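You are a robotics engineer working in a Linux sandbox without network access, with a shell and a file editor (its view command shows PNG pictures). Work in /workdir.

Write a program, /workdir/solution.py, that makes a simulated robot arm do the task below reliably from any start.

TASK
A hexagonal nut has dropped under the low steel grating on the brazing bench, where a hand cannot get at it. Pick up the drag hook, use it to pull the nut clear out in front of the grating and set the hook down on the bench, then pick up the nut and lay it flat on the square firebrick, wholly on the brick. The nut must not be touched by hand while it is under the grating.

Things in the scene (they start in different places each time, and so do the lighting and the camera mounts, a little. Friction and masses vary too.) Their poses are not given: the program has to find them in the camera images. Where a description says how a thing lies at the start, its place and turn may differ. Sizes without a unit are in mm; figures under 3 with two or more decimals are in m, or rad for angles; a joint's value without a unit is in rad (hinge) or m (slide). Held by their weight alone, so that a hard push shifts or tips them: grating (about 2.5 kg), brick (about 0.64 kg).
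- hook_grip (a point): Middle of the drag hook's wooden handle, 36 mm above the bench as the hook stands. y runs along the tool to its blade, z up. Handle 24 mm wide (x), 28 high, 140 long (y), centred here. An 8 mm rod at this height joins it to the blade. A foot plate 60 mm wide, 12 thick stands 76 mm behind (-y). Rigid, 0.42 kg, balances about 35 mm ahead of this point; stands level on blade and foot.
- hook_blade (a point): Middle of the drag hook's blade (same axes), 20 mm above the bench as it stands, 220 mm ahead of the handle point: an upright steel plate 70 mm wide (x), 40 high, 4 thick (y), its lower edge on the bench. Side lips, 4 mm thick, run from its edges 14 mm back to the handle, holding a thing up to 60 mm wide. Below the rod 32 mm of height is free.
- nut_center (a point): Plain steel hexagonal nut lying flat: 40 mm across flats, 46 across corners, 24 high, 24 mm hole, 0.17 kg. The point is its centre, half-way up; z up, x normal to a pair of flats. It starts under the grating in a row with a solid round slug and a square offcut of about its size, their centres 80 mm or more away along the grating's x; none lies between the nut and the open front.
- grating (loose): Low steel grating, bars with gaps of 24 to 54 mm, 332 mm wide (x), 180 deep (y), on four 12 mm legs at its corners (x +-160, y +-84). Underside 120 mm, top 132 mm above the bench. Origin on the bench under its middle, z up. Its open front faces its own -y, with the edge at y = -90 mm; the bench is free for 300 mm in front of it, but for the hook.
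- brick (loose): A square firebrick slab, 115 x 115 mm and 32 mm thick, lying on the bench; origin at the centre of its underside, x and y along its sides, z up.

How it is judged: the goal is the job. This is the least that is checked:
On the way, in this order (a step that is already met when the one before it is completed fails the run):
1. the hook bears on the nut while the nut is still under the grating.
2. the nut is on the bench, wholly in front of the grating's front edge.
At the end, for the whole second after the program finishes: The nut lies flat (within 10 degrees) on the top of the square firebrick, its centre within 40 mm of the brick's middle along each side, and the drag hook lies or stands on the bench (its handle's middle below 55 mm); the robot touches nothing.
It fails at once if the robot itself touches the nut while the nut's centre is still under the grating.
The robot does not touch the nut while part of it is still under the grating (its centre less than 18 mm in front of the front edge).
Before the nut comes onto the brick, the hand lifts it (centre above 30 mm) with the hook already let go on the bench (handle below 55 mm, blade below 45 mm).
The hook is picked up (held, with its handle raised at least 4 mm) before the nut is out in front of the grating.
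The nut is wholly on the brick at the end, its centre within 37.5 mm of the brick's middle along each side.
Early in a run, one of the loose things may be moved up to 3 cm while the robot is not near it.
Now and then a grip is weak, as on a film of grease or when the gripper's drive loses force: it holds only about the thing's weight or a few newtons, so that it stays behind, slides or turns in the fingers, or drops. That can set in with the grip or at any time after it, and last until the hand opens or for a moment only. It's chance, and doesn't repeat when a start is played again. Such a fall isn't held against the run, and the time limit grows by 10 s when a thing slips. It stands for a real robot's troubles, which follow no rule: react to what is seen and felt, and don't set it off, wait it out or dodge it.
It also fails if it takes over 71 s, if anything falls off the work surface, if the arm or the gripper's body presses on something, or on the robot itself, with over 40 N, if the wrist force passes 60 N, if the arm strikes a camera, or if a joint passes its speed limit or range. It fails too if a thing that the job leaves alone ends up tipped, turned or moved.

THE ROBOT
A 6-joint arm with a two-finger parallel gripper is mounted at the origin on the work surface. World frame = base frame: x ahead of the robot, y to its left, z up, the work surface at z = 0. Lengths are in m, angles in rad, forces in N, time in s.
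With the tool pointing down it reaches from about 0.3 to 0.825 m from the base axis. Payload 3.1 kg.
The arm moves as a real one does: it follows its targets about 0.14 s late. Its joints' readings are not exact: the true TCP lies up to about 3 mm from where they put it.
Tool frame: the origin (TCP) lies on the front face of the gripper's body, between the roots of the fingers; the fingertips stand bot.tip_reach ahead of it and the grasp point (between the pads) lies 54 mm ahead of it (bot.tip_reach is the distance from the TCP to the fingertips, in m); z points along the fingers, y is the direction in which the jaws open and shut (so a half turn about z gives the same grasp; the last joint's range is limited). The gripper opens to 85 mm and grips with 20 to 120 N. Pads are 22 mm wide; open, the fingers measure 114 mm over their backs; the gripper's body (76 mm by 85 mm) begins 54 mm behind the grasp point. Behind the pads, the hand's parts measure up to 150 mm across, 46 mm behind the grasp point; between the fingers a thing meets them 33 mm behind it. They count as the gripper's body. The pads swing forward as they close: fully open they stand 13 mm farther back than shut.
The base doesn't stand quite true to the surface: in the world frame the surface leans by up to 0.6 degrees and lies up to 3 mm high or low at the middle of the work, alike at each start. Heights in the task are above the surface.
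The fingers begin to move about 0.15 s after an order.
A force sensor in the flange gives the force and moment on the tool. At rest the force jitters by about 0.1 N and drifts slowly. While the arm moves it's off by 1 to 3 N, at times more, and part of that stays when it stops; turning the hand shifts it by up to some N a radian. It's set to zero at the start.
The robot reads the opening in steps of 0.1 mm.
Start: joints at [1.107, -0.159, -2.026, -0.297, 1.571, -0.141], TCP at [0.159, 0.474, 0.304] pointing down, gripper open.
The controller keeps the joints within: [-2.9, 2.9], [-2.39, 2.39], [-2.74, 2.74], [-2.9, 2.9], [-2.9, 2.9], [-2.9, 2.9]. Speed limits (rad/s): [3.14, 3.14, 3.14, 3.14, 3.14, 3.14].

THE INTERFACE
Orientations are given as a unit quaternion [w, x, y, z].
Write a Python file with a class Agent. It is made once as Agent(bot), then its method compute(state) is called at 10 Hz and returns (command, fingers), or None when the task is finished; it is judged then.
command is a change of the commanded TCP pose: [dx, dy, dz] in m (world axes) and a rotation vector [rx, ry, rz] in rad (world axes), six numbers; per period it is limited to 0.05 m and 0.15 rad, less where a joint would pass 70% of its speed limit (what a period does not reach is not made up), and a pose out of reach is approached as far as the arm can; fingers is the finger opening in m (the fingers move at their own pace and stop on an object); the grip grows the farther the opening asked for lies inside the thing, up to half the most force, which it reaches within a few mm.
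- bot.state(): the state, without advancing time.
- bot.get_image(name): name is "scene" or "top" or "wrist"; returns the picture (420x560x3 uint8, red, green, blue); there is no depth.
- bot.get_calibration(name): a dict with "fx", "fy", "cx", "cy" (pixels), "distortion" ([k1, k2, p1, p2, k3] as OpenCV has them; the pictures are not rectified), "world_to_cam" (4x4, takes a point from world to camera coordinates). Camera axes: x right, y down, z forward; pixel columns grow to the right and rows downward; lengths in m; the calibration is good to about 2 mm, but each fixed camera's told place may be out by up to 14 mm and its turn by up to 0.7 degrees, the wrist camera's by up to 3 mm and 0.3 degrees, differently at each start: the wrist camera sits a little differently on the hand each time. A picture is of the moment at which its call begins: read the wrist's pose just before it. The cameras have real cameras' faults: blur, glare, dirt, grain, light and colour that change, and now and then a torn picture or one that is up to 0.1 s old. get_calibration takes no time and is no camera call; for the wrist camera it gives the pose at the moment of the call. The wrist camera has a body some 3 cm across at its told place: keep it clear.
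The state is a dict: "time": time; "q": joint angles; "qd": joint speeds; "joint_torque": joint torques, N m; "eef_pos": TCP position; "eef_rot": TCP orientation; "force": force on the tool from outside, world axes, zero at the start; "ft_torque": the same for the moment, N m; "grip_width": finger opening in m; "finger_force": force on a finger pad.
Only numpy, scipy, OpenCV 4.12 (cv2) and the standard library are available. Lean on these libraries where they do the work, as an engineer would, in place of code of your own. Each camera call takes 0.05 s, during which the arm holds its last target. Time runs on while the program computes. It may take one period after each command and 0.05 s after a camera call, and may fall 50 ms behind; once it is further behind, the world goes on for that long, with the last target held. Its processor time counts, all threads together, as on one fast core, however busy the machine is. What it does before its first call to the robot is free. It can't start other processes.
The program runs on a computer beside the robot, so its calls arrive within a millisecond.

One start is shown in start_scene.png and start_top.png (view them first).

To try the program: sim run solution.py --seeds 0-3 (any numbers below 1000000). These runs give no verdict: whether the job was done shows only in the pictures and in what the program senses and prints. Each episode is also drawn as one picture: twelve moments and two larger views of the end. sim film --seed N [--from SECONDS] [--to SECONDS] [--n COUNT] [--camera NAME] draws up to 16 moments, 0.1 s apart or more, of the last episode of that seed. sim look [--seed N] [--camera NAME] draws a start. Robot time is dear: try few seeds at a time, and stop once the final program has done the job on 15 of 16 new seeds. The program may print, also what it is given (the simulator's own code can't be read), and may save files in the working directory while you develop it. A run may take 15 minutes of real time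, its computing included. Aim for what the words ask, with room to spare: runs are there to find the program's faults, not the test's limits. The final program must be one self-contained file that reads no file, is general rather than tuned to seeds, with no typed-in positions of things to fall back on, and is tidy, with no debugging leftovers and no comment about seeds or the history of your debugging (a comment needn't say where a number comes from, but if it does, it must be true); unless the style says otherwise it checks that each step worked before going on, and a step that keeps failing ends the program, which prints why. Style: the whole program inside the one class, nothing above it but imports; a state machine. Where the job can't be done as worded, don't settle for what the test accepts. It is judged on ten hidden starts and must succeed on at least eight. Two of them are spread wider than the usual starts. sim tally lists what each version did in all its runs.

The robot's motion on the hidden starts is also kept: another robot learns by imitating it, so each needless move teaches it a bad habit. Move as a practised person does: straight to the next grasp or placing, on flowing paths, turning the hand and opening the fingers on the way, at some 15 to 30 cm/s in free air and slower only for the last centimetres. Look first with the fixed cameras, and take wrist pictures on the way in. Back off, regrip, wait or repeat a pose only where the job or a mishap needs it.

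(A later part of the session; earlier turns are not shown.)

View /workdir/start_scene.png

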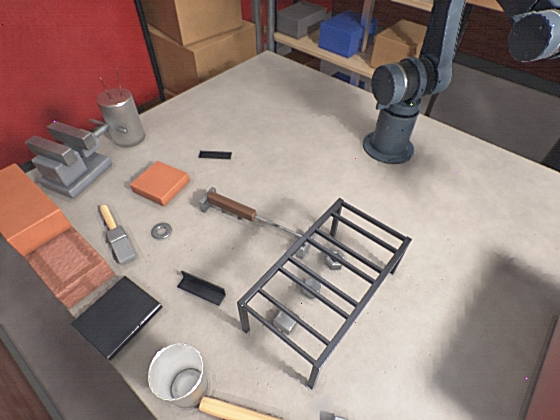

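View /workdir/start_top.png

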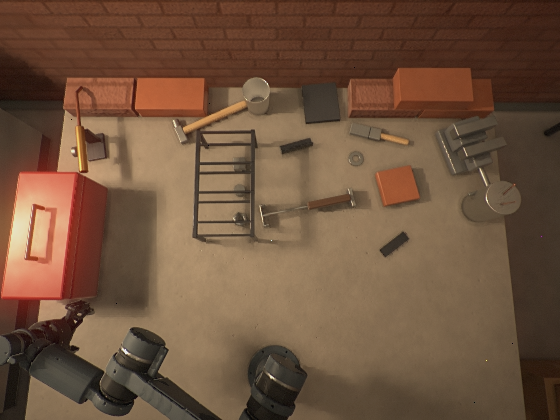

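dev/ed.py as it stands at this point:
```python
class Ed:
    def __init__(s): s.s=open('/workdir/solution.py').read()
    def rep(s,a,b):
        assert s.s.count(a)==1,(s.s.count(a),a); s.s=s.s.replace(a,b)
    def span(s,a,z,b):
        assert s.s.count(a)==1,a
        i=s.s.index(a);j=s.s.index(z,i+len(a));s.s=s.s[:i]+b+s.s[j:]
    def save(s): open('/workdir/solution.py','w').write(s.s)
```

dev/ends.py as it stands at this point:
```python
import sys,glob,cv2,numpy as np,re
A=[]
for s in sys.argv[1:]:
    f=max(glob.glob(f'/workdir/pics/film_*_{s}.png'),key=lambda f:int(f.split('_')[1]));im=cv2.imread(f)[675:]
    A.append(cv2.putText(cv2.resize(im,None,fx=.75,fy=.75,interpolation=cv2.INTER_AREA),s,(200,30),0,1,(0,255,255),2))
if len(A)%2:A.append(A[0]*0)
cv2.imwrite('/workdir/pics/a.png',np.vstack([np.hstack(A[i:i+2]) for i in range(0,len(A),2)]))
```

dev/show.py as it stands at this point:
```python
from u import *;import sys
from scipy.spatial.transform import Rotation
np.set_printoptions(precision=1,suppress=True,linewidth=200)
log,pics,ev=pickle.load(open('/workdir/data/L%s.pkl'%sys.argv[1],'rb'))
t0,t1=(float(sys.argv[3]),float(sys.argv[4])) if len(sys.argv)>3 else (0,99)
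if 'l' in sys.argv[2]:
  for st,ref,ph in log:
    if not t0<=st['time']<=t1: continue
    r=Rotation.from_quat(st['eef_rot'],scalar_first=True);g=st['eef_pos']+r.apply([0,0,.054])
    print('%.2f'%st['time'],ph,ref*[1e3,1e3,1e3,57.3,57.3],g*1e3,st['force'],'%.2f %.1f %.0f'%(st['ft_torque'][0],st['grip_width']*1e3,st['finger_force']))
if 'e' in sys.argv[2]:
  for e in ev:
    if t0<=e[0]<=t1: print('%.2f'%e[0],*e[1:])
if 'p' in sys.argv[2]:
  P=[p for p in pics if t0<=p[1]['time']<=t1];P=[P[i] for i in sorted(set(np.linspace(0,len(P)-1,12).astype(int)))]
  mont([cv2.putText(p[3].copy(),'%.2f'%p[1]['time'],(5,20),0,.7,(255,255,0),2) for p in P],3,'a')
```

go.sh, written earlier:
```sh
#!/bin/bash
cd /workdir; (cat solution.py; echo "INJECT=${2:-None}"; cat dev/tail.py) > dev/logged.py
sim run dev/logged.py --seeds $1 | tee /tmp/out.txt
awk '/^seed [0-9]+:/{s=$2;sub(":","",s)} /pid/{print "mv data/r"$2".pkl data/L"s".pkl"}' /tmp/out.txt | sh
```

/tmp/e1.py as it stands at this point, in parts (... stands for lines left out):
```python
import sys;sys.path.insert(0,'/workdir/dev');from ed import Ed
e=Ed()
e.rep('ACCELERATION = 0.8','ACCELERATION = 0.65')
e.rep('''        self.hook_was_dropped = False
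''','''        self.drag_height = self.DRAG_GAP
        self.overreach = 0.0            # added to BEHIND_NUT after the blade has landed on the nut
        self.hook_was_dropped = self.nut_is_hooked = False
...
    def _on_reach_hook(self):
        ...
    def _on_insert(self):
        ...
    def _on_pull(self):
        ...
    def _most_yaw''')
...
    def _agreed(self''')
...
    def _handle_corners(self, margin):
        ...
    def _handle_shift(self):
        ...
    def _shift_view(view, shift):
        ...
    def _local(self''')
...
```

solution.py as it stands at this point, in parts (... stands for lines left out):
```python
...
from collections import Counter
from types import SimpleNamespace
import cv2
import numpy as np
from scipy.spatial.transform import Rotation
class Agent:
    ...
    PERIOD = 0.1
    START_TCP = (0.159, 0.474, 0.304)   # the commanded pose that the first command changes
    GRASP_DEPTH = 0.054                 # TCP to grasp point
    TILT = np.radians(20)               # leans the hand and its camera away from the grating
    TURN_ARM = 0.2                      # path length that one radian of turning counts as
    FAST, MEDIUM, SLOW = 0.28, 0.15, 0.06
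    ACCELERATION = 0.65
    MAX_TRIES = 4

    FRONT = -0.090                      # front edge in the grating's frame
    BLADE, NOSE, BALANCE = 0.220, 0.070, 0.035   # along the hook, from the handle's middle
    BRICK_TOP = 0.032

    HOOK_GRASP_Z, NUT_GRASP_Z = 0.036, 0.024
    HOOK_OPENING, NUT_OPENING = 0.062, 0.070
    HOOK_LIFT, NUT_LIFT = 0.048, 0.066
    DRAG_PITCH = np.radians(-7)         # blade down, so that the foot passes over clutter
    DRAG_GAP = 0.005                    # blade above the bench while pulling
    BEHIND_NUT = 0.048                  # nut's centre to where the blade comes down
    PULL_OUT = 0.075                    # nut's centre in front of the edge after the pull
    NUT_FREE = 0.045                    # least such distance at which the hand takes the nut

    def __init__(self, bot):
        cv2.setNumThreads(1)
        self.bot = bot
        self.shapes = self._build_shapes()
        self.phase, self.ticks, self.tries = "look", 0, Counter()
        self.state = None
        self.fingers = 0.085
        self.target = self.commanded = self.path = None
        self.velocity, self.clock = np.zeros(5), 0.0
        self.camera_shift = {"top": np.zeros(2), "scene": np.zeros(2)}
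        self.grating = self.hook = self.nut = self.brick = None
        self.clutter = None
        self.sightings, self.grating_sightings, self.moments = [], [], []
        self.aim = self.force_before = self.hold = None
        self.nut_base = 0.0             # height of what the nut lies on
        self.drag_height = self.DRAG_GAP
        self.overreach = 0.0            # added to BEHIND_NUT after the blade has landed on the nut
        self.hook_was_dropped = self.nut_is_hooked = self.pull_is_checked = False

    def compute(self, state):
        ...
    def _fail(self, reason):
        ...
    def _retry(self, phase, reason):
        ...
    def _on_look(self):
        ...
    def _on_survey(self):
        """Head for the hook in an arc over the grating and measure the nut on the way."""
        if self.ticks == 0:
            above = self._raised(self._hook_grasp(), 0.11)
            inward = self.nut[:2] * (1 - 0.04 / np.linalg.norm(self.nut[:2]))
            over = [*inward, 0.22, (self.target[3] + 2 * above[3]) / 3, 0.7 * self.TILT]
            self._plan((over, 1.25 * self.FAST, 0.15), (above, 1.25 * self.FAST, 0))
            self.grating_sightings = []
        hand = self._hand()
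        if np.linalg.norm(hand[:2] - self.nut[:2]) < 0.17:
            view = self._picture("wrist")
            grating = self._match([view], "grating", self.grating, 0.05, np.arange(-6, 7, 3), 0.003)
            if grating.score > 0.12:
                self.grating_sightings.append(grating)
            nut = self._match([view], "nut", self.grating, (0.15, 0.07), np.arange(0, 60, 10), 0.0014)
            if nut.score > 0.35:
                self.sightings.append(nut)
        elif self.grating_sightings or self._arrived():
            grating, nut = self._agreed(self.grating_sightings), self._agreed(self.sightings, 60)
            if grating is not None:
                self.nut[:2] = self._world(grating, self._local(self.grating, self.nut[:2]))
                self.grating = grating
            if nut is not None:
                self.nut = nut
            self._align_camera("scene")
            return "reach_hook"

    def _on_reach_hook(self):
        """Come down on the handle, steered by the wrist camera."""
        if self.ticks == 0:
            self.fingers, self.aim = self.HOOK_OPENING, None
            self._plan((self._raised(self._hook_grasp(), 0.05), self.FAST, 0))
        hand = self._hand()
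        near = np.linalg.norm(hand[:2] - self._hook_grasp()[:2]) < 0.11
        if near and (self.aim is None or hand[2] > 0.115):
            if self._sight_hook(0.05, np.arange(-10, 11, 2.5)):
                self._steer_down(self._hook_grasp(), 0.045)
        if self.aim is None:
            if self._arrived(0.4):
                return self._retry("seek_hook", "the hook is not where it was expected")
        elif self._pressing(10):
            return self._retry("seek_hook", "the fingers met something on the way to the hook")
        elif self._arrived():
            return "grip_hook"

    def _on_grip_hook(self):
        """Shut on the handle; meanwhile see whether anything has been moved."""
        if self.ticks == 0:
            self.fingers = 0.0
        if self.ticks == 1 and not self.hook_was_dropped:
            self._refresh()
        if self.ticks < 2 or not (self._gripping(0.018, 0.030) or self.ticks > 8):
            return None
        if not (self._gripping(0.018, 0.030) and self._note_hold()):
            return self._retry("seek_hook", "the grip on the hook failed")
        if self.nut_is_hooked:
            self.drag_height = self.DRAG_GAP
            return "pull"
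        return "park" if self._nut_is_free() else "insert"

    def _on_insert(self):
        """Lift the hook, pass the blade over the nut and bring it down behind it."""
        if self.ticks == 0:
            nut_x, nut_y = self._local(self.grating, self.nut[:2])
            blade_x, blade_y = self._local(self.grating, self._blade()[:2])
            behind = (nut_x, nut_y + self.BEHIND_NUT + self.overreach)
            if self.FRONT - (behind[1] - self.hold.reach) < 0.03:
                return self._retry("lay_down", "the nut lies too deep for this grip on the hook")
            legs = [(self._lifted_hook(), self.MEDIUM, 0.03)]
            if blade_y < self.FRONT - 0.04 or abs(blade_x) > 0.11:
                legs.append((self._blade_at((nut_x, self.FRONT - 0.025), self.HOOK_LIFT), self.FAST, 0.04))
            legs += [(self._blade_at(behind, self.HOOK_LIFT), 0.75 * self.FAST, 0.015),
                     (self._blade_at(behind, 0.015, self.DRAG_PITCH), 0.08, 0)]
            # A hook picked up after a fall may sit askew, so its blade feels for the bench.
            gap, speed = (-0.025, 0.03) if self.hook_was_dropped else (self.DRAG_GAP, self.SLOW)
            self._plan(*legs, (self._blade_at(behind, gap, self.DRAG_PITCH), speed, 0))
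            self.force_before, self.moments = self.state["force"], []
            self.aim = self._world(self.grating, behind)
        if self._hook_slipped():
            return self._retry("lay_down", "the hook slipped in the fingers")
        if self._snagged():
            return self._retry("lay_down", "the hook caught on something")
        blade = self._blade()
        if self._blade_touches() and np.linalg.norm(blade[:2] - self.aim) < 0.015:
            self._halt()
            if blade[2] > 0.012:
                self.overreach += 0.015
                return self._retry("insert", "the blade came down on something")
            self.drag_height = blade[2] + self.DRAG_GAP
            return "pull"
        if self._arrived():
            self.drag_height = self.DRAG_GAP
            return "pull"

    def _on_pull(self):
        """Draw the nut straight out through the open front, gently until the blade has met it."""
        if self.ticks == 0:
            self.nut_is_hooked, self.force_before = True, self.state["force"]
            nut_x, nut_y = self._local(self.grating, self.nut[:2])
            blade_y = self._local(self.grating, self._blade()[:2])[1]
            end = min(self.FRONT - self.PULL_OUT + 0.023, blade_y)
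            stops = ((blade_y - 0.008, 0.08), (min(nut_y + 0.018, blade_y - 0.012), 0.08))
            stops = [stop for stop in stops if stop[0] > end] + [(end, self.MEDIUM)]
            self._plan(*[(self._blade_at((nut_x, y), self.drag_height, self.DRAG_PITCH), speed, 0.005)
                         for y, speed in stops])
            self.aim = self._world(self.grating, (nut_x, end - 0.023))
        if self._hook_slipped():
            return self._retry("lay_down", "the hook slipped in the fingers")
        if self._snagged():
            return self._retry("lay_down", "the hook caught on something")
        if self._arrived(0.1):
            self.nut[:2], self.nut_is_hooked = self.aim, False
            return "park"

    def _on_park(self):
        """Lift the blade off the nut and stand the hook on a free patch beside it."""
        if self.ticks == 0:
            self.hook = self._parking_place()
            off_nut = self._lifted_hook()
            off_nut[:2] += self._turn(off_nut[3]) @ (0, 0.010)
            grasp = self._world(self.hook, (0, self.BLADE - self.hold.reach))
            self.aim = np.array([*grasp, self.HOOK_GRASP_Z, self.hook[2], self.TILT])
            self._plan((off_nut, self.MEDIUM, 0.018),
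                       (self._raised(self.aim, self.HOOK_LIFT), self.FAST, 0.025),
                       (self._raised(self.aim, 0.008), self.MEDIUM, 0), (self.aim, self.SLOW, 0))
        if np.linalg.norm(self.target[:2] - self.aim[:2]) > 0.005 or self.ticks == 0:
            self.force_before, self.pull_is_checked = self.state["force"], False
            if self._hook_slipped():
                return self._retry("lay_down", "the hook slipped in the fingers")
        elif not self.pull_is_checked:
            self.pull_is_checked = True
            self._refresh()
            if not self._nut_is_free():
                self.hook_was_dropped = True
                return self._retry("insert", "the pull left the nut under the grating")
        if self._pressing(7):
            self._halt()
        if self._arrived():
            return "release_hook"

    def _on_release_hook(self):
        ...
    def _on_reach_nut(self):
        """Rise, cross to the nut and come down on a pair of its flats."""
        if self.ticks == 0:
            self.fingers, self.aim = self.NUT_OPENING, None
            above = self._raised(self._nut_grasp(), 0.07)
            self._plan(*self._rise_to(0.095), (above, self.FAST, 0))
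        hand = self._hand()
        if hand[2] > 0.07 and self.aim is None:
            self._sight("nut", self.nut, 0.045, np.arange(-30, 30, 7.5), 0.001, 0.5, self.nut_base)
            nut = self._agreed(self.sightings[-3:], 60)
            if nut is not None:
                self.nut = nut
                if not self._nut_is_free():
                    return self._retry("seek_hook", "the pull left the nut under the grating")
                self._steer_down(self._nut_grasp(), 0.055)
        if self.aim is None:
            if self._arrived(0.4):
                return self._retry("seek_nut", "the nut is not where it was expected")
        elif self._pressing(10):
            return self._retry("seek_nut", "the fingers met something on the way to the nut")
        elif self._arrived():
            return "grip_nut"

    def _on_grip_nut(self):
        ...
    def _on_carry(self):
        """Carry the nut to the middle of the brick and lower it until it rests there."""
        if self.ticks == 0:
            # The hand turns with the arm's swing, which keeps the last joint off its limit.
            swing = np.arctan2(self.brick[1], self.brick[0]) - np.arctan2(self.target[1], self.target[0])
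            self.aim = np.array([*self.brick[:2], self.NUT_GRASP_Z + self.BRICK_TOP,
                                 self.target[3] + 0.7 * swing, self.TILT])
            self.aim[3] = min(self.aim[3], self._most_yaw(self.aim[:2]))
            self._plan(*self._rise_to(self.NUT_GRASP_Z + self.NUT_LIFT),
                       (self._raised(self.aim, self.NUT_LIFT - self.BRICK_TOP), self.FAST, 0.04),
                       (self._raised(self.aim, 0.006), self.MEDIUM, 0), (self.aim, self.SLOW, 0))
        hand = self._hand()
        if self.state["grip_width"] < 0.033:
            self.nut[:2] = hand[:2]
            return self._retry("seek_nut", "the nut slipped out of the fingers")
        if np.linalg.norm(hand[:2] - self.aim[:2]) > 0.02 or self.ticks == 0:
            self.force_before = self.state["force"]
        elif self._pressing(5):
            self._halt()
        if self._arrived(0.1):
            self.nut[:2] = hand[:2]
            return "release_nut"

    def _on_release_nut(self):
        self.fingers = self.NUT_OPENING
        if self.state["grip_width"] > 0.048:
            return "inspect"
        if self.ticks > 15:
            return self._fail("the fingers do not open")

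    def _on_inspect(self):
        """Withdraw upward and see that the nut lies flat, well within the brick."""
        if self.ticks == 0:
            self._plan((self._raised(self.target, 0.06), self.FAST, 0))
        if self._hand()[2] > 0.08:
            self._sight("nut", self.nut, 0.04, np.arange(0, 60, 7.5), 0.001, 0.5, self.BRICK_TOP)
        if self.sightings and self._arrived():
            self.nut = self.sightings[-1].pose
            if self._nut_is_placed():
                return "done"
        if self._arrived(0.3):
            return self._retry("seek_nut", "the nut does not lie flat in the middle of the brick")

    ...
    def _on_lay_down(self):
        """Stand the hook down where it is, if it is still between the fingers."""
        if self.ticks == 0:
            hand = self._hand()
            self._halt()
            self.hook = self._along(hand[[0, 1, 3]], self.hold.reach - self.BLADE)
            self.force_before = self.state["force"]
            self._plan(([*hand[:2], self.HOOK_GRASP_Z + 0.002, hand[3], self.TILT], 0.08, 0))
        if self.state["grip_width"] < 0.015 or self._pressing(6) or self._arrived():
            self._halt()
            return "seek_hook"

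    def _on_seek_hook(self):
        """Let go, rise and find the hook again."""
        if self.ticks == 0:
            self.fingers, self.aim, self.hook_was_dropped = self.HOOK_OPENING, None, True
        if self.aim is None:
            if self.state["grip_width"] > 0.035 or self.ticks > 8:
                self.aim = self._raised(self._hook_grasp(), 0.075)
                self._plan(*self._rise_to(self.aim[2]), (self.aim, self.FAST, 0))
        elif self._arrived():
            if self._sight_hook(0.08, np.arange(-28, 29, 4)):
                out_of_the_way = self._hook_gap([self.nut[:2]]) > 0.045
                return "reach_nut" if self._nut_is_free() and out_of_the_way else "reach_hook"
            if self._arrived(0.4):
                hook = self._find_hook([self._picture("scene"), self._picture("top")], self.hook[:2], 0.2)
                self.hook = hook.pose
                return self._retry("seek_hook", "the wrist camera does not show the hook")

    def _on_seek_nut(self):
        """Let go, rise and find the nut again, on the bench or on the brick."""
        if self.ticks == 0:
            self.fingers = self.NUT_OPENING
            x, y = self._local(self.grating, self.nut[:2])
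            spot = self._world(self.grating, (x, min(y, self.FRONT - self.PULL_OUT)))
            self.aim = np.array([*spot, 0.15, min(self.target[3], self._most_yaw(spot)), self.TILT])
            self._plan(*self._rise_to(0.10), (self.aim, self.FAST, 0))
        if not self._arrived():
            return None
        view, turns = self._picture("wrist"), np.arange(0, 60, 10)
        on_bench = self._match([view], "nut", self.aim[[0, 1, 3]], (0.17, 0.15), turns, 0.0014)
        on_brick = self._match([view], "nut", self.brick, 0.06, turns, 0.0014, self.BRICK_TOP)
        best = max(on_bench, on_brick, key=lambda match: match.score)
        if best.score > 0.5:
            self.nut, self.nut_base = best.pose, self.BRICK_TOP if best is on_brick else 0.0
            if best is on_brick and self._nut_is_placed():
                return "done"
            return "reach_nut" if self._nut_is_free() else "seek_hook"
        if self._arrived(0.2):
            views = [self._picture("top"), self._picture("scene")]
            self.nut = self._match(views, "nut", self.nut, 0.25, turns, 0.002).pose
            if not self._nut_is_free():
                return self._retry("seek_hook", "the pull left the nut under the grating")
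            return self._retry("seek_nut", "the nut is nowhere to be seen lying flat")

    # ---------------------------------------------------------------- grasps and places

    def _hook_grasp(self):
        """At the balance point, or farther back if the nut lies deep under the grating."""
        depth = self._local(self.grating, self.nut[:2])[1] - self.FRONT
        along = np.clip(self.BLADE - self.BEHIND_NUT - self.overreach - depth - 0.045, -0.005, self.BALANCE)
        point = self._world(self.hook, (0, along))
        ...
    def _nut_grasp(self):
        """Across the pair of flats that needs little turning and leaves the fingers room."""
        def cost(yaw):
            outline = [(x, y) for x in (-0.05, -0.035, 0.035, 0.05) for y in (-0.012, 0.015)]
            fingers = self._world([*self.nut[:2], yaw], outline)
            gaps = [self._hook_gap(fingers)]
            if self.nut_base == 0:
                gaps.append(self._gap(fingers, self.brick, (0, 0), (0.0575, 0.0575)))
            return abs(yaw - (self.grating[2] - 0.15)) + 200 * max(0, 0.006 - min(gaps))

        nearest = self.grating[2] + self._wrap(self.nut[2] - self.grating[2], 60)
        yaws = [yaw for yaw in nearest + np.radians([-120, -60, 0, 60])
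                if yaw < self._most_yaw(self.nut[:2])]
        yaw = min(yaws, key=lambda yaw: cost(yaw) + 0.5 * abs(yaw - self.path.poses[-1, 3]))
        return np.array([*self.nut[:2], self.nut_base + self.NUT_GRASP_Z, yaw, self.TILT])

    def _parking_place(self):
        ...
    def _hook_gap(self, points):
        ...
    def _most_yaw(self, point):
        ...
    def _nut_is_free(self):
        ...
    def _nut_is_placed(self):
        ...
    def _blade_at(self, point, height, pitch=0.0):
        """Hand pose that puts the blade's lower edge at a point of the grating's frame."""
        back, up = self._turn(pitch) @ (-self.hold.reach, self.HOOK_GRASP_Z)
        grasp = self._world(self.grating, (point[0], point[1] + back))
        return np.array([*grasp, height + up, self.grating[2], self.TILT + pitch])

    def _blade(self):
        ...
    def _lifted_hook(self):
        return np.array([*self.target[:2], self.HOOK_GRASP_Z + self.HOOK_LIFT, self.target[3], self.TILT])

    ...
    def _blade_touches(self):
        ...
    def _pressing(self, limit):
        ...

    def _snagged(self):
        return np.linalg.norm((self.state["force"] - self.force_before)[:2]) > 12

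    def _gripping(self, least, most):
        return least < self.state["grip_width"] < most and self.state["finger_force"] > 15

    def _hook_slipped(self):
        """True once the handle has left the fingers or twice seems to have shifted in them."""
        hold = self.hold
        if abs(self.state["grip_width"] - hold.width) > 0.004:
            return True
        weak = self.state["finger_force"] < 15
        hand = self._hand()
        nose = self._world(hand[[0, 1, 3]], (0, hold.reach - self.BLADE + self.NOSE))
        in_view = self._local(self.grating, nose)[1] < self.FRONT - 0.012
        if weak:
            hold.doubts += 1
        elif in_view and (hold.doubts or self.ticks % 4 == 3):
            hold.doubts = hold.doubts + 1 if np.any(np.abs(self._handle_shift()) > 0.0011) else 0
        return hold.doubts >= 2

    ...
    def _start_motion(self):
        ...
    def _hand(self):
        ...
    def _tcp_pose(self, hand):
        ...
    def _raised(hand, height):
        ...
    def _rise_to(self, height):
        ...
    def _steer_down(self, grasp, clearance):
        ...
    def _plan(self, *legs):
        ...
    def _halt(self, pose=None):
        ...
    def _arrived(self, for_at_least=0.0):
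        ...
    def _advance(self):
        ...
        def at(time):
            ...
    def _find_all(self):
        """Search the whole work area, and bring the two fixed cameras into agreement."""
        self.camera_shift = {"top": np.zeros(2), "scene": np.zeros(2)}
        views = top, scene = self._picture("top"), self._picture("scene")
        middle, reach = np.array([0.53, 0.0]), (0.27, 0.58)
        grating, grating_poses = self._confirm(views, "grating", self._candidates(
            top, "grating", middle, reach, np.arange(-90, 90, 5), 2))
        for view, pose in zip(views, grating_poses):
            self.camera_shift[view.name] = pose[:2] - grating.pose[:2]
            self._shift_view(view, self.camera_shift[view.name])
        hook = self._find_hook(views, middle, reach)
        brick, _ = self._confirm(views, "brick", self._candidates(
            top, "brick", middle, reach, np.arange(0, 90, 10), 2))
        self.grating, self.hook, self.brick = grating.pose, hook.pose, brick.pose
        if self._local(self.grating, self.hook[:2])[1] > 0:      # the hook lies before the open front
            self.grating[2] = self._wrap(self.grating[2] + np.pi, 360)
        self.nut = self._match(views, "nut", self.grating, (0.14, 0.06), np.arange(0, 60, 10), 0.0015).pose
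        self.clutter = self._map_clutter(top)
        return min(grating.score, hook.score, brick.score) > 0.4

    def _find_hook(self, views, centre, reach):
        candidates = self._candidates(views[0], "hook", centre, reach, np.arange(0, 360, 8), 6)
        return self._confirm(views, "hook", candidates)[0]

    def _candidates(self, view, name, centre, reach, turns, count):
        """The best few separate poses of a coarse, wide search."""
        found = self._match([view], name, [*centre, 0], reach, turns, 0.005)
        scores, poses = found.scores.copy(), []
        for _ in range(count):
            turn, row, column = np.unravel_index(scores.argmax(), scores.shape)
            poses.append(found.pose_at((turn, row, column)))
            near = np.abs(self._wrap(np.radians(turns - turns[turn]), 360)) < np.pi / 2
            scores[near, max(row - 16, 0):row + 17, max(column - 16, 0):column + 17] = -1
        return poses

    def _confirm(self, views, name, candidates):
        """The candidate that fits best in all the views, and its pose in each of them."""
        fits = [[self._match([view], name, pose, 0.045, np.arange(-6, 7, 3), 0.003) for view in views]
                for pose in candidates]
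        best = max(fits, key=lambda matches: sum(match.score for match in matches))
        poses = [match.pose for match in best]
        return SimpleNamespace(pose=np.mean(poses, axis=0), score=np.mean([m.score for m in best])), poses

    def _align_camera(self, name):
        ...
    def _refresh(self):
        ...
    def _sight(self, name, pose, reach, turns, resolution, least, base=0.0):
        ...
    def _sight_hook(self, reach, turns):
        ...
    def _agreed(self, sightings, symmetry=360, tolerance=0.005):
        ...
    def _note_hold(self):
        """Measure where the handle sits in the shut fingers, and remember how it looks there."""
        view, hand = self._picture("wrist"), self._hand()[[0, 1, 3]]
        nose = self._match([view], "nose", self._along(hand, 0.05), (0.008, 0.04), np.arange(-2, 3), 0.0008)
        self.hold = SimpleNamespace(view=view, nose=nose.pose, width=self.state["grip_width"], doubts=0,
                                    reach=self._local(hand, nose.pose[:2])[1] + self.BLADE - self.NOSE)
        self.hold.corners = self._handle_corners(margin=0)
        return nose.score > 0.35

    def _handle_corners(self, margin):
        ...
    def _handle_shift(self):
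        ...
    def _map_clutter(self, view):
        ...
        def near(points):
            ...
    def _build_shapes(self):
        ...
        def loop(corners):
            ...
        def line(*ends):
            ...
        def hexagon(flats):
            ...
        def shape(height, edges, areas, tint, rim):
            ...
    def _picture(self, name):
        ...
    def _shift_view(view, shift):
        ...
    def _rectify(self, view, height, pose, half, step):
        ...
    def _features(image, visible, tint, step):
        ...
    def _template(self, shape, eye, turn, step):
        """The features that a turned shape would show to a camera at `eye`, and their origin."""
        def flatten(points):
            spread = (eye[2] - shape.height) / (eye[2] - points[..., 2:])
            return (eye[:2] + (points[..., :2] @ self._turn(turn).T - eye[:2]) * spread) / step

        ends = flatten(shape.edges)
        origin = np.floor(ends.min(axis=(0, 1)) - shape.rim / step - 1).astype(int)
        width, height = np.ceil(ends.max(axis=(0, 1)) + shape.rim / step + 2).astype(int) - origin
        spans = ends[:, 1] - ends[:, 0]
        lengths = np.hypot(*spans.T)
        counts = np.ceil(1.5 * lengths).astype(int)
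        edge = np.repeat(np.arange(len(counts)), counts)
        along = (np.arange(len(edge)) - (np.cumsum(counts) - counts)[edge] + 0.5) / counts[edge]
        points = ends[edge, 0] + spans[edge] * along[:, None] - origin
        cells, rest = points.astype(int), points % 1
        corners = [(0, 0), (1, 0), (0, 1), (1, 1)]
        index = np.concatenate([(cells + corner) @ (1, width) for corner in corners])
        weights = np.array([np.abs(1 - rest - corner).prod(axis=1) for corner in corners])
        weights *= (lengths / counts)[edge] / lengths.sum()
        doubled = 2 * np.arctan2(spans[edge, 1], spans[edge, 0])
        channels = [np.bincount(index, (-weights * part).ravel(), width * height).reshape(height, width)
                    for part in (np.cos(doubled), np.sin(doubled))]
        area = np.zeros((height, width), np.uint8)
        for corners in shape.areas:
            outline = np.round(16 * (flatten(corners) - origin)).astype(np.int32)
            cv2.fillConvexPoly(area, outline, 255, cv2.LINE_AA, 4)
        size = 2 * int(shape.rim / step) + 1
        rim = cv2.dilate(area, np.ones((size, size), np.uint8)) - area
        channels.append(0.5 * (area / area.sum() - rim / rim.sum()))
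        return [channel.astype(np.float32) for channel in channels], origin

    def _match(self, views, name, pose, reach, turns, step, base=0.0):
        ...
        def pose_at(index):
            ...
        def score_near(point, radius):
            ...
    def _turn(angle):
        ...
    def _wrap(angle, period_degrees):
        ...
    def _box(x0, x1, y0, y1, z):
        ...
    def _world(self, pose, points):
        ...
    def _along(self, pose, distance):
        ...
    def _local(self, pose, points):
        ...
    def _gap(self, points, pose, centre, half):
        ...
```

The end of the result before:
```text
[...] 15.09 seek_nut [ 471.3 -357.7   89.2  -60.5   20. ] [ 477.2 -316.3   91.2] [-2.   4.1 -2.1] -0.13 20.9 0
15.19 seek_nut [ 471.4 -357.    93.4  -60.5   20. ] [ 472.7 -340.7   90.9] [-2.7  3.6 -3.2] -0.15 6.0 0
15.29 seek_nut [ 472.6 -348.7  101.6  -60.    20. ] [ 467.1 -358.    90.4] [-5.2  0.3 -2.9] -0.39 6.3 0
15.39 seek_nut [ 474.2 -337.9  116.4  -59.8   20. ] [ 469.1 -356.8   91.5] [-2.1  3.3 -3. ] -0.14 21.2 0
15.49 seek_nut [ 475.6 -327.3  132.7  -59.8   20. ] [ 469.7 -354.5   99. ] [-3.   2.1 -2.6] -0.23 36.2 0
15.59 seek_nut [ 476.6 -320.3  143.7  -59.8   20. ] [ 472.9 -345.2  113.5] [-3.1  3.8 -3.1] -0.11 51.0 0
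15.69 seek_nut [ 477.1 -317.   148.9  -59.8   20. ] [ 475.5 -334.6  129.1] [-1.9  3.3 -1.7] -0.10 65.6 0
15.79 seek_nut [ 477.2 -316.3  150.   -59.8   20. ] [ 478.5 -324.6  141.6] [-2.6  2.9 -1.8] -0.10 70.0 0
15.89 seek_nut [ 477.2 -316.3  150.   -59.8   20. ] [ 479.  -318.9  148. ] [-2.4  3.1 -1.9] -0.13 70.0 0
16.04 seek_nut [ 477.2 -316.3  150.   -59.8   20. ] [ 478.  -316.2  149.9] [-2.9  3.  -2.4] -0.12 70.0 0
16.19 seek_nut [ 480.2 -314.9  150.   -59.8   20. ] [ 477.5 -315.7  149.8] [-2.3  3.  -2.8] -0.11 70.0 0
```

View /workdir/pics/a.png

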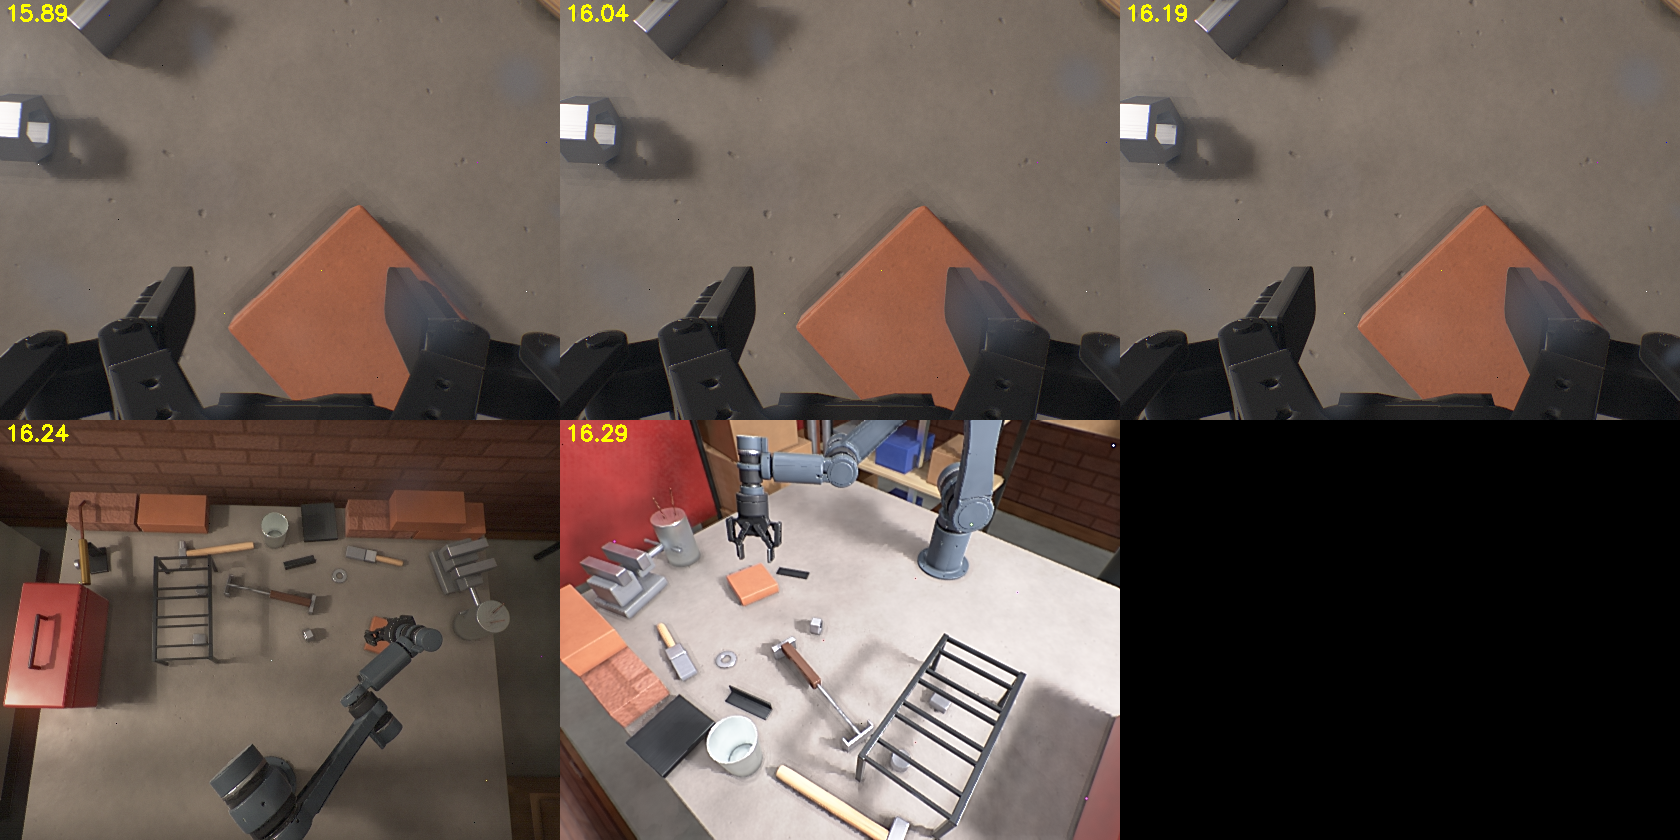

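```bash
cd /workdir; cat > /tmp/e2.py <<'E'
import sys;sys.path.insert(0,'/workdir/dev');from ed import Ed
e=Ed()
e.rep('''    BLADE, NOSE, BALANCE = 0.220, 0.070, 0.035   # along the hook, from the handle's middle
''','''    BLADE, NOSE, BALANCE, FOOT = 0.220, 0.070, 0.035, -0.082   # from the handle's middle
''')
e.rep('''    NUT_FREE = 0.045 ''','''    UPRIGHT_TILTS = np.radians([-20, 45])   # taking and laying down a nut that stands on edge
    NUT_FREE = 0.045 ''')
e.rep('''        self.clutter = None
''','''        self.first_views = self.clutter = None
''')
e.rep('''        self.drag_height = self.DRAG_GAP
        self.overreach''','''        self.nut_is_upright = False
        self.overreach''')
e.rep('''        if self.nut_is_hooked:
            self.drag_height = self.DRAG_GAP
''','''        if self.nut_is_hooked:
''')
e.span('''            legs += [(self._blade_at(behind, self.HOOK_LIFT)''','''            self.force_before, self.moments''','''            down = self._blade_at(behind, self.DRAG_GAP, self.DRAG_PITCH)
            legs += [(self._blade_at(behind, self.HOOK_LIFT), 0.75 * self.FAST, 0.015),
                     (self._raised(down, 0.010), 0.08, 0), (down, self.SLOW, 0)]
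            if self.hook_was_dropped:      # it may sit askew in the hand: feel for the bench
                legs.append((down + self._levelling(0.05), 0.025, 0))
            self._plan(*legs)
''')
e.span('''            self.drag_height = blade[2] + self.DRAG_GAP''','''    def _on_pull''','''            self.hold.rise -= blade[2]
            return "pull"
        if self._arrived() and not self.hook_was_dropped:
            return "pull"
        if self._arrived(0.3):
            return self._retry("lay_down", "the blade does not reach the bench")

''')
e.rep('''            self._plan(*[(self._blade_at((nut_x, y), self.drag_height, self.DRAG_PITCH), speed, 0.005)
                         for y, speed in stops])''','''            legs = [(self._blade_at((nut_x, y), self.DRAG_GAP, self.DRAG_PITCH), speed, 0.005)
                    for y, speed in stops]
            if self.hook_was_dropped:
                legs.insert(0, (self._raised(self.target, 0.008), self.SLOW, 0.004))
            self._plan(*legs)''')
e.rep('''            self.aim = np.array([*grasp, self.HOOK_GRASP_Z, self.hook[2], self.TILT])
''','''            self.aim = self._levelling(self.hold.rise) + [*grasp, self.HOOK_GRASP_Z, self.hook[2], self.TILT]
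''')
e.span('''            above = self._raised(self._nut_grasp(), 0.07)''','''        hand = self._hand()''','''            if self.nut_is_upright:
                self._steer_down(self._nut_grasp(), 0.07)
            else:
                above = self._raised(self._nut_grasp(), 0.07)
                self._plan(*self._rise_to(0.095), (above, self.FAST, 0))
''')
e.rep('''0.001, 0.5, self.nut_base)''','''0.001, 0.55, self.nut_base)''')
e.span('''            # The hand turns with the arm's swing''','''        if np.linalg.norm(hand[:2] - self.aim[:2]) > 0.02 or''','''            # The hand turns with the arm's swing, which keeps the last joint off its limit.
            bearing = np.arctan2(self.brick[1], self.brick[0])
            yaw = self.target[3] + 0.7 * (bearing - np.arctan2(self.target[1], self.target[0]))
            yaw, tilt = min(yaw, self._most_yaw(self.brick[:2])), self.TILT
            if self.nut_is_upright:
                yaw, tilt = np.clip(yaw, bearing - 1.0, bearing - 0.3), self.UPRIGHT_TILTS[1]
            self.aim = np.array([*self.brick[:2], self.NUT_GRASP_Z + self.BRICK_TOP, yaw, tilt])
            self._plan(*self._rise_to(self.NUT_GRASP_Z + self.NUT_LIFT),
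                       (self._raised(self.aim, self.NUT_LIFT - self.BRICK_TOP), self.FAST, 0.04),
                       (self._raised(self.aim, 0.010), self.MEDIUM, 0), (self.aim, self.SLOW, 0))
        hand = self._hand()
        if self.state["grip_width"] < 0.033:
            return self._retry("seek_nut", "the nut slipped out of the fingers")
        if self._gripping(0.035, 0.048):
            self.nut[:2] = hand[:2]
''')
e.rep('''        if self._arrived(0.1):
            self.nut[:2] = hand[:2]
''','''        if self._arrived(0.1):
''')
e.rep('''        if self.state["grip_width"] > 0.048:
            return "inspect"''','''        if self.state["grip_width"] > 0.054:
            return "inspect"''')
e.rep('''            self._sight("nut", self.nut, 0.04, np.arange(0, 60, 7.5), 0.001, 0.5, self.BRICK_TOP)''',
'''            self._sight("nut", self.brick, 0.05, np.arange(0, 60, 7.5), 0.001, 0.6, self.BRICK_TOP)''')
e.rep('''            self._plan((self._raised(self.target, 0.06), self.FAST, 0))
''','''            self._plan(([*self._raised(self.target, 0.06)[:4], self.TILT], self.FAST, 0))
''')
e.span('''        """Stand the hook down where it is''','''    def _on_seek_hook''','''        """Stop, and lower the hook where it is for as long as the hand bears its weight."""
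        if self.ticks == 0:
            if self._snagged():
                self._halt()
            stop = self.target + 0.1 * self.velocity * (1, 1, 0, 1, 0)
            down = self._levelling(self.hold.rise) + [*stop[:2], self.HOOK_GRASP_Z, stop[3], self.TILT]
            self.hook = self._along(self._hand()[[0, 1, 3]], self.hold.reach - self.BLADE)
            self._plan((stop, self.FAST, 0.01), (down, 0.04, 0))
        loads = self.hold.loads
        loads.append(self.state["force"][2])
        relief = np.array(loads[-2:]) - np.median(loads[:len(loads) - self.ticks])
        if relief.min() > 2.8 or relief[-1] > 7 or not self._handle_between_fingers() or self._arrived():
            self._halt()
            return "seek_hook"

''')
e.span('''        """Let go, rise and find the nut again''','''    # ---------------------------------------------------------------- grasps''','''        """Let go and look down from higher up: where the nut was last, then along its way."""
        misses = self.tries["the nut is nowhere to be seen"]
        if self.ticks == 0:
            self.fingers = self.NUT_OPENING
            pulled = self._along(self.grating, self.FRONT - self.PULL_OUT)[:2]
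            spot = (self.nut[:2], self.brick[:2], (self.brick[:2] + pulled) / 2, pulled)[misses]
            yaw = min(self.target[3], self._most_yaw(spot) - 0.1)
            self.aim = np.array([*self._along([*spot, yaw], -0.04)[:2], 0.20, yaw, self.TILT])
            self._plan(*self._rise_to(0.11), (self.aim, self.FAST, 0))
        if not self._arrived(0.2):
            return None
        if self._find_fallen_nut():
            if self.nut_base > 0 and not self.nut_is_upright and self._nut_is_placed():
                return "done"
        else:
            self._refresh()
            if self._nut_is_free():
                return self._retry("seek_nut", "the nut is nowhere to be seen")
        if self._nut_is_free():
            return "reach_nut"
        return self._retry("seek_hook", "the nut is too near the grating for the hand")

''')
e.rep('''            yaw = min(yaws''' if False else '''        nearest = self.grating[2] + self._wrap(self.nut[2] - self.grating[2], 60)
''','''        if self.nut_is_upright:      # across its corners, with the hand leaning along its axis
            most = self._most_yaw(self.nut[:2]) - 0.2
            yaw = most - (most - self.nut[2]) % np.pi
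            return np.array([*self.nut[:2], self.nut_base + self.NUT_GRASP_Z, yaw, self.UPRIGHT_TILTS[0]])
        nearest = self.grating[2] + self._wrap(self.nut[2] - self.grating[2], 60)
''')
e.rep('''        return np.array([*grasp, height + up, self.grating[2], self.TILT + pitch])
''','''        return self._levelling(self.hold.rise) + [*grasp, height + up, self.grating[2], self.TILT + pitch]
''')
e.rep('''        hand = self._hand()
        ahead, up =''','''        hand = self._hand() - self._levelling(self.hold.rise)
        ahead, up =''')
e.rep('''        return np.array([*self.target[:2], self.HOOK_GRASP_Z + self.HOOK_LIFT, self.target[3], self.TILT])
''','''        height = self.HOOK_GRASP_Z + self.HOOK_LIFT
        return self._levelling(self.hold.rise) + [*self.target[:2], height, self.target[3], self.TILT]

    def _levelling(self, rise):
        """Change of hand pose that makes up for a hook gripped with its blade propped up by `rise`."""
        slope = rise / (self.BLADE - self.FOOT)
        return np.array([0, 0, self.hold.reach * slope - rise, 0, -slope])
''')
e.rep('''        if abs(self.state["grip_width"] - hold.width) > 0.004:
            return True
''','''        if not self._handle_between_fingers():
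            return True
        hold.loads.append(self.state["force"][2])
''')
e.rep('''    def _hook_slipped(self):''','''    def _handle_between_fingers(self):
        return abs(self.state["grip_width"] - self.hold.width) < 0.0025

    def _hook_slipped(self):''')
e.rep('''        self.hold = SimpleNamespace(view=view, nose=nose.pose, width=self.state["grip_width"], doubts=0,
                                    reach=self._local(hand, nose.pose[:2])[1] + self.BLADE - self.NOSE)''',
'''        self.hold = SimpleNamespace(
            view=view, nose=nose.pose, width=self.state["grip_width"], doubts=0, loads=[], rise=0.0,
            reach=self._local(hand, nose.pose[:2])[1] + self.BLADE - self.NOSE)''')
e.rep('''        grating, grating_poses = self._confirm(views, "grating", self._candidates(
            top, "grating", middle, reach, np.arange(-90, 90, 5), 2))''','''        candidates = self._candidates(top, "grating", middle, reach, np.arange(-90, 90, 5), 2)
        grating, grating_poses = self._confirm(views, "grating", candidates)''')
e.rep('''        brick, _ = self._confirm(views, "brick", self._candidates(
            top, "brick", middle, reach, np.arange(0, 90, 10), 2))''','''        candidates = self._candidates(top, "brick", middle, reach, np.arange(0, 90, 10), 2)
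        brick, _ = self._confirm(views, "brick", candidates)''')
e.rep("        self.clutter = self._map_clutter(top)","        self.first_views, self.clutter = views, self._map_clutter(top)")
e.span('''    def _candidates''','''    def _confirm''','''    def _find_fallen_nut(self):
        """Search the wrist camera's whole view for the nut: flat or on edge, on the bench or the brick."""
        view = self._picture("wrist")
        fixed = [SimpleNamespace(**{**vars(first), "image": self.bot.get_image(first.name)})
                 for first in self.first_views]
        best = 0.35
        for base, centre, reach in ((0.0, self._along(self.aim[[0, 1, 3]], 0.05)[:2], 0.2),
                                    (self.BRICK_TOP, self.brick[:2], 0.075)):
            for name, turns in (("nut", np.arange(0, 60, 10)), ("upright nut", np.arange(0, 180, 15))):
                for pose in self._candidates(view, name, centre, reach, turns, 3, 0.002, base):
                    seen = self._match([view], name, pose, 0.005, np.arange(-12, 13, 4), 0.001, base)
                    point = seen.pose[:2]
                    from_brick = self._gap([point], self.brick, (0, 0), (0.0575, 0.0575))
                    if (from_brick > 0 if base else from_brick < 0.005) or self._hook_gap([point]) < 0.005:
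                        continue
                    merit = seen.score
                    if name == "nut":      # a round thing fits just as well when turned
                        merit -= self._match([view], name, seen.pose, 0.002, [30], 0.001, base).score - 0.2
                    merit -= max(0, self._likeness_to_start(fixed, point) - 0.6)
                    if merit > best:
                        best, self.nut = merit, seen.pose
                        self.nut_base, self.nut_is_upright = base, name != "nut"
        return best > 0.35

    def _likeness_to_start(self, views, point):
        """Near 1 if a fixed camera shows the same thing at a point as it did at the start."""
        def patch(view):
            image, _ = self._rectify(view, 0.015, np.array([*point, 0]), np.array([8, 8]), 0.003)
            return cv2.GaussianBlur(cv2.cvtColor(image, cv2.COLOR_RGB2GRAY), (0, 0), 0.8)

        return max(cv2.matchTemplate(patch(now), patch(first), cv2.TM_CCOEFF_NORMED).item()
                   for now, first in zip(views, self.first_views))

    def _candidates(self, view, name, centre, reach, turns, count, step=0.005, base=0.0):
        """The best few separate poses of a coarse, wide search."""
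        found = self._match([view], name, [*centre, 0], reach, turns, step, base)
        scores, poses = found.scores.copy(), []
        for _ in range(count):
            turn, row, column = np.unravel_index(scores.argmax(), scores.shape)
            poses.append(found.pose_at((turn, row, column)))
            alike = np.abs(self._wrap(np.radians(turns - turns[turn]), 360)) < np.pi / 2
            scores[alike, max(row - 16, 0):row + 17, max(column - 16, 0):column + 17] = -1
        return poses

''')
e.rep('''        return {
            "grating"''','''        upright = (loop(self._box(-11.5, 11.5, -12, 12, 40)) + [line(x, -12, 20, x, 12, 20) for x in (-23, 23)]
                   + [line(x / 2, y, 40, x, y, 20) for x in (-23, 23) for y in (-12, 12)])
        return {
            "upright nut": shape(0.034, upright, [], "dark", 0.005),
            "grating"''')
e.rep("0.5 * (area / area.sum() - rim / rim.sum())","0.5 * (area / max(area.sum(), 1) - rim / max(rim.sum(), 1))")
e.save()
E
python3 /tmp/e2.py; dev/go.sh 6 "('insert',15,(0.004,9))" | grep -v drawn;  dev/go.sh 8 "('carry',14,(0.003,0.2))" | grep -v drawn;  python3 dev/ends.py 6 8;  python3 dev/show.py 8 e 14 40
```

View /workdir/pics/a.png

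```text
seed 6: ran (27.59 s, 0.24 s of it while the program computed)
  peaks (forces smoothed over 0.04 s; joint_speed as a share of its limit): {'wrist_N': 5.89, 'joint_speed': 0.45}
  printed:
    survey@0.0 reach_hook@2.6 grip_hook@4.3 insert@4.8 6.7 s: the hook slipped in the fingers; trying again.
    seek_hook@6.7 reach_hook@7.5 grip_hook@8.5 insert@9.0 pull@11.6 12.5 s: the hook slipped in the fingers; trying again.
    lay_down@12.5 seek_hook@13.6 reach_hook@14.9 grip_hook@16.0 pull@16.5 park@18.0 release_hook@19.5 reach_nut@19.8 grip_nut@21.7 carry@22.1 release_nut@25.1 inspect@25.4 done@26.2 
    pid 20067 G [444. 288.   7.] nut on brick [-1. -0.]
1 run
seed 8: ran (24.31 s, 0.41 s of it while the program computed)
  peaks (forces smoothed over 0.04 s; joint_speed as a share of its limit): {'wrist_N': 7.63, 'joint_speed': 0.57}
  printed:
    survey@0.0 reach_hook@2.7 grip_hook@4.2 insert@4.7 pull@7.0 park@8.8 release_hook@10.2 reach_nut@10.5 grip_nut@12.4 carry@12.8 14.7 s: the nut slipped out of the fingers; trying again.
    seek_nut@14.7 reach_nut@16.1 grip_nut@18.7 carry@19.1 release_nut@21.6 inspect@21.9 done@23.0 
    pid 24003 G [533. 279.   4.] nut on brick [0. 5.]
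1 run
16.07 seek_nut wrist nut [ 678.2 -217.    33.8] 0.81
16.07 seek_nut wrist nut [ 678.5 -217.9   35.5] 0.71
16.07 seek_nut wrist nut [ 677.9 -217.1   65.5] 0.68
16.07 seek_nut wrist nut [ 476.4 -163.7   -4.1] 0.27
16.07 seek_nut wrist nut [ 476.9 -165.7   25.9] 0.24
16.07 seek_nut wrist nut [ 483.1 -102.2   29.6] 0.22
16.07 seek_nut wrist nut [ 481.9 -104.1   59.6] 0.19
16.07 seek_nut wrist upright nut [ 464.1 -113.3   27.8] 0.43
16.07 seek_nut wrist upright nut [ 464.4 -113.7   28.1] 0.54
16.07 seek_nut wrist upright nut [ 464.5 -113.5  117.3] 0.39
16.07 seek_nut wrist upright nut [ 669.3 -210.9  116.3] 0.21
16.07 seek_nut wrist nut [ 395.3 -445.7    0. ] 0.0
16.07 seek_nut wrist nut [ 390.3 -450.7  -12. ] 0.0
16.07 seek_nut wrist nut [ 424.3 -450.7  -12. ] 0.0
16.07 seek_nut wrist nut [ 458.3 -450.7  -12. ] 0.0
16.07 seek_nut wrist upright nut [ 395.3 -445.7    0. ] 0.0
16.07 seek_nut wrist upright nut [ 390.3 -450.7  -12. ] 0.0
16.07 seek_nut wrist upright nut [ 424.3 -450.7  -12. ] 0.0
16.07 seek_nut wrist upright nut [ 458.3 -450.7  -12. ] 0.0
18.76 grip_nut top brick [ 466.1 -374.1   72.7] 1.02
18.76 grip_nut scene brick [ 472.6 -371.8   72.2] 0.8
22.36 inspect wrist nut [ 463.4 -371.1  108.9] 1.17
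22.51 inspect wrist nut [ 463.8 -371.4  109.3] 1.2
22.66 inspect wrist nut [ 464.1 -371.2  109.2] 1.22
22.81 inspect wrist nut [ 464.1 -371.3  109.1] 1.18
22.96 inspect wrist nut [ 464.2 -371.2  109.2] 1.19
```

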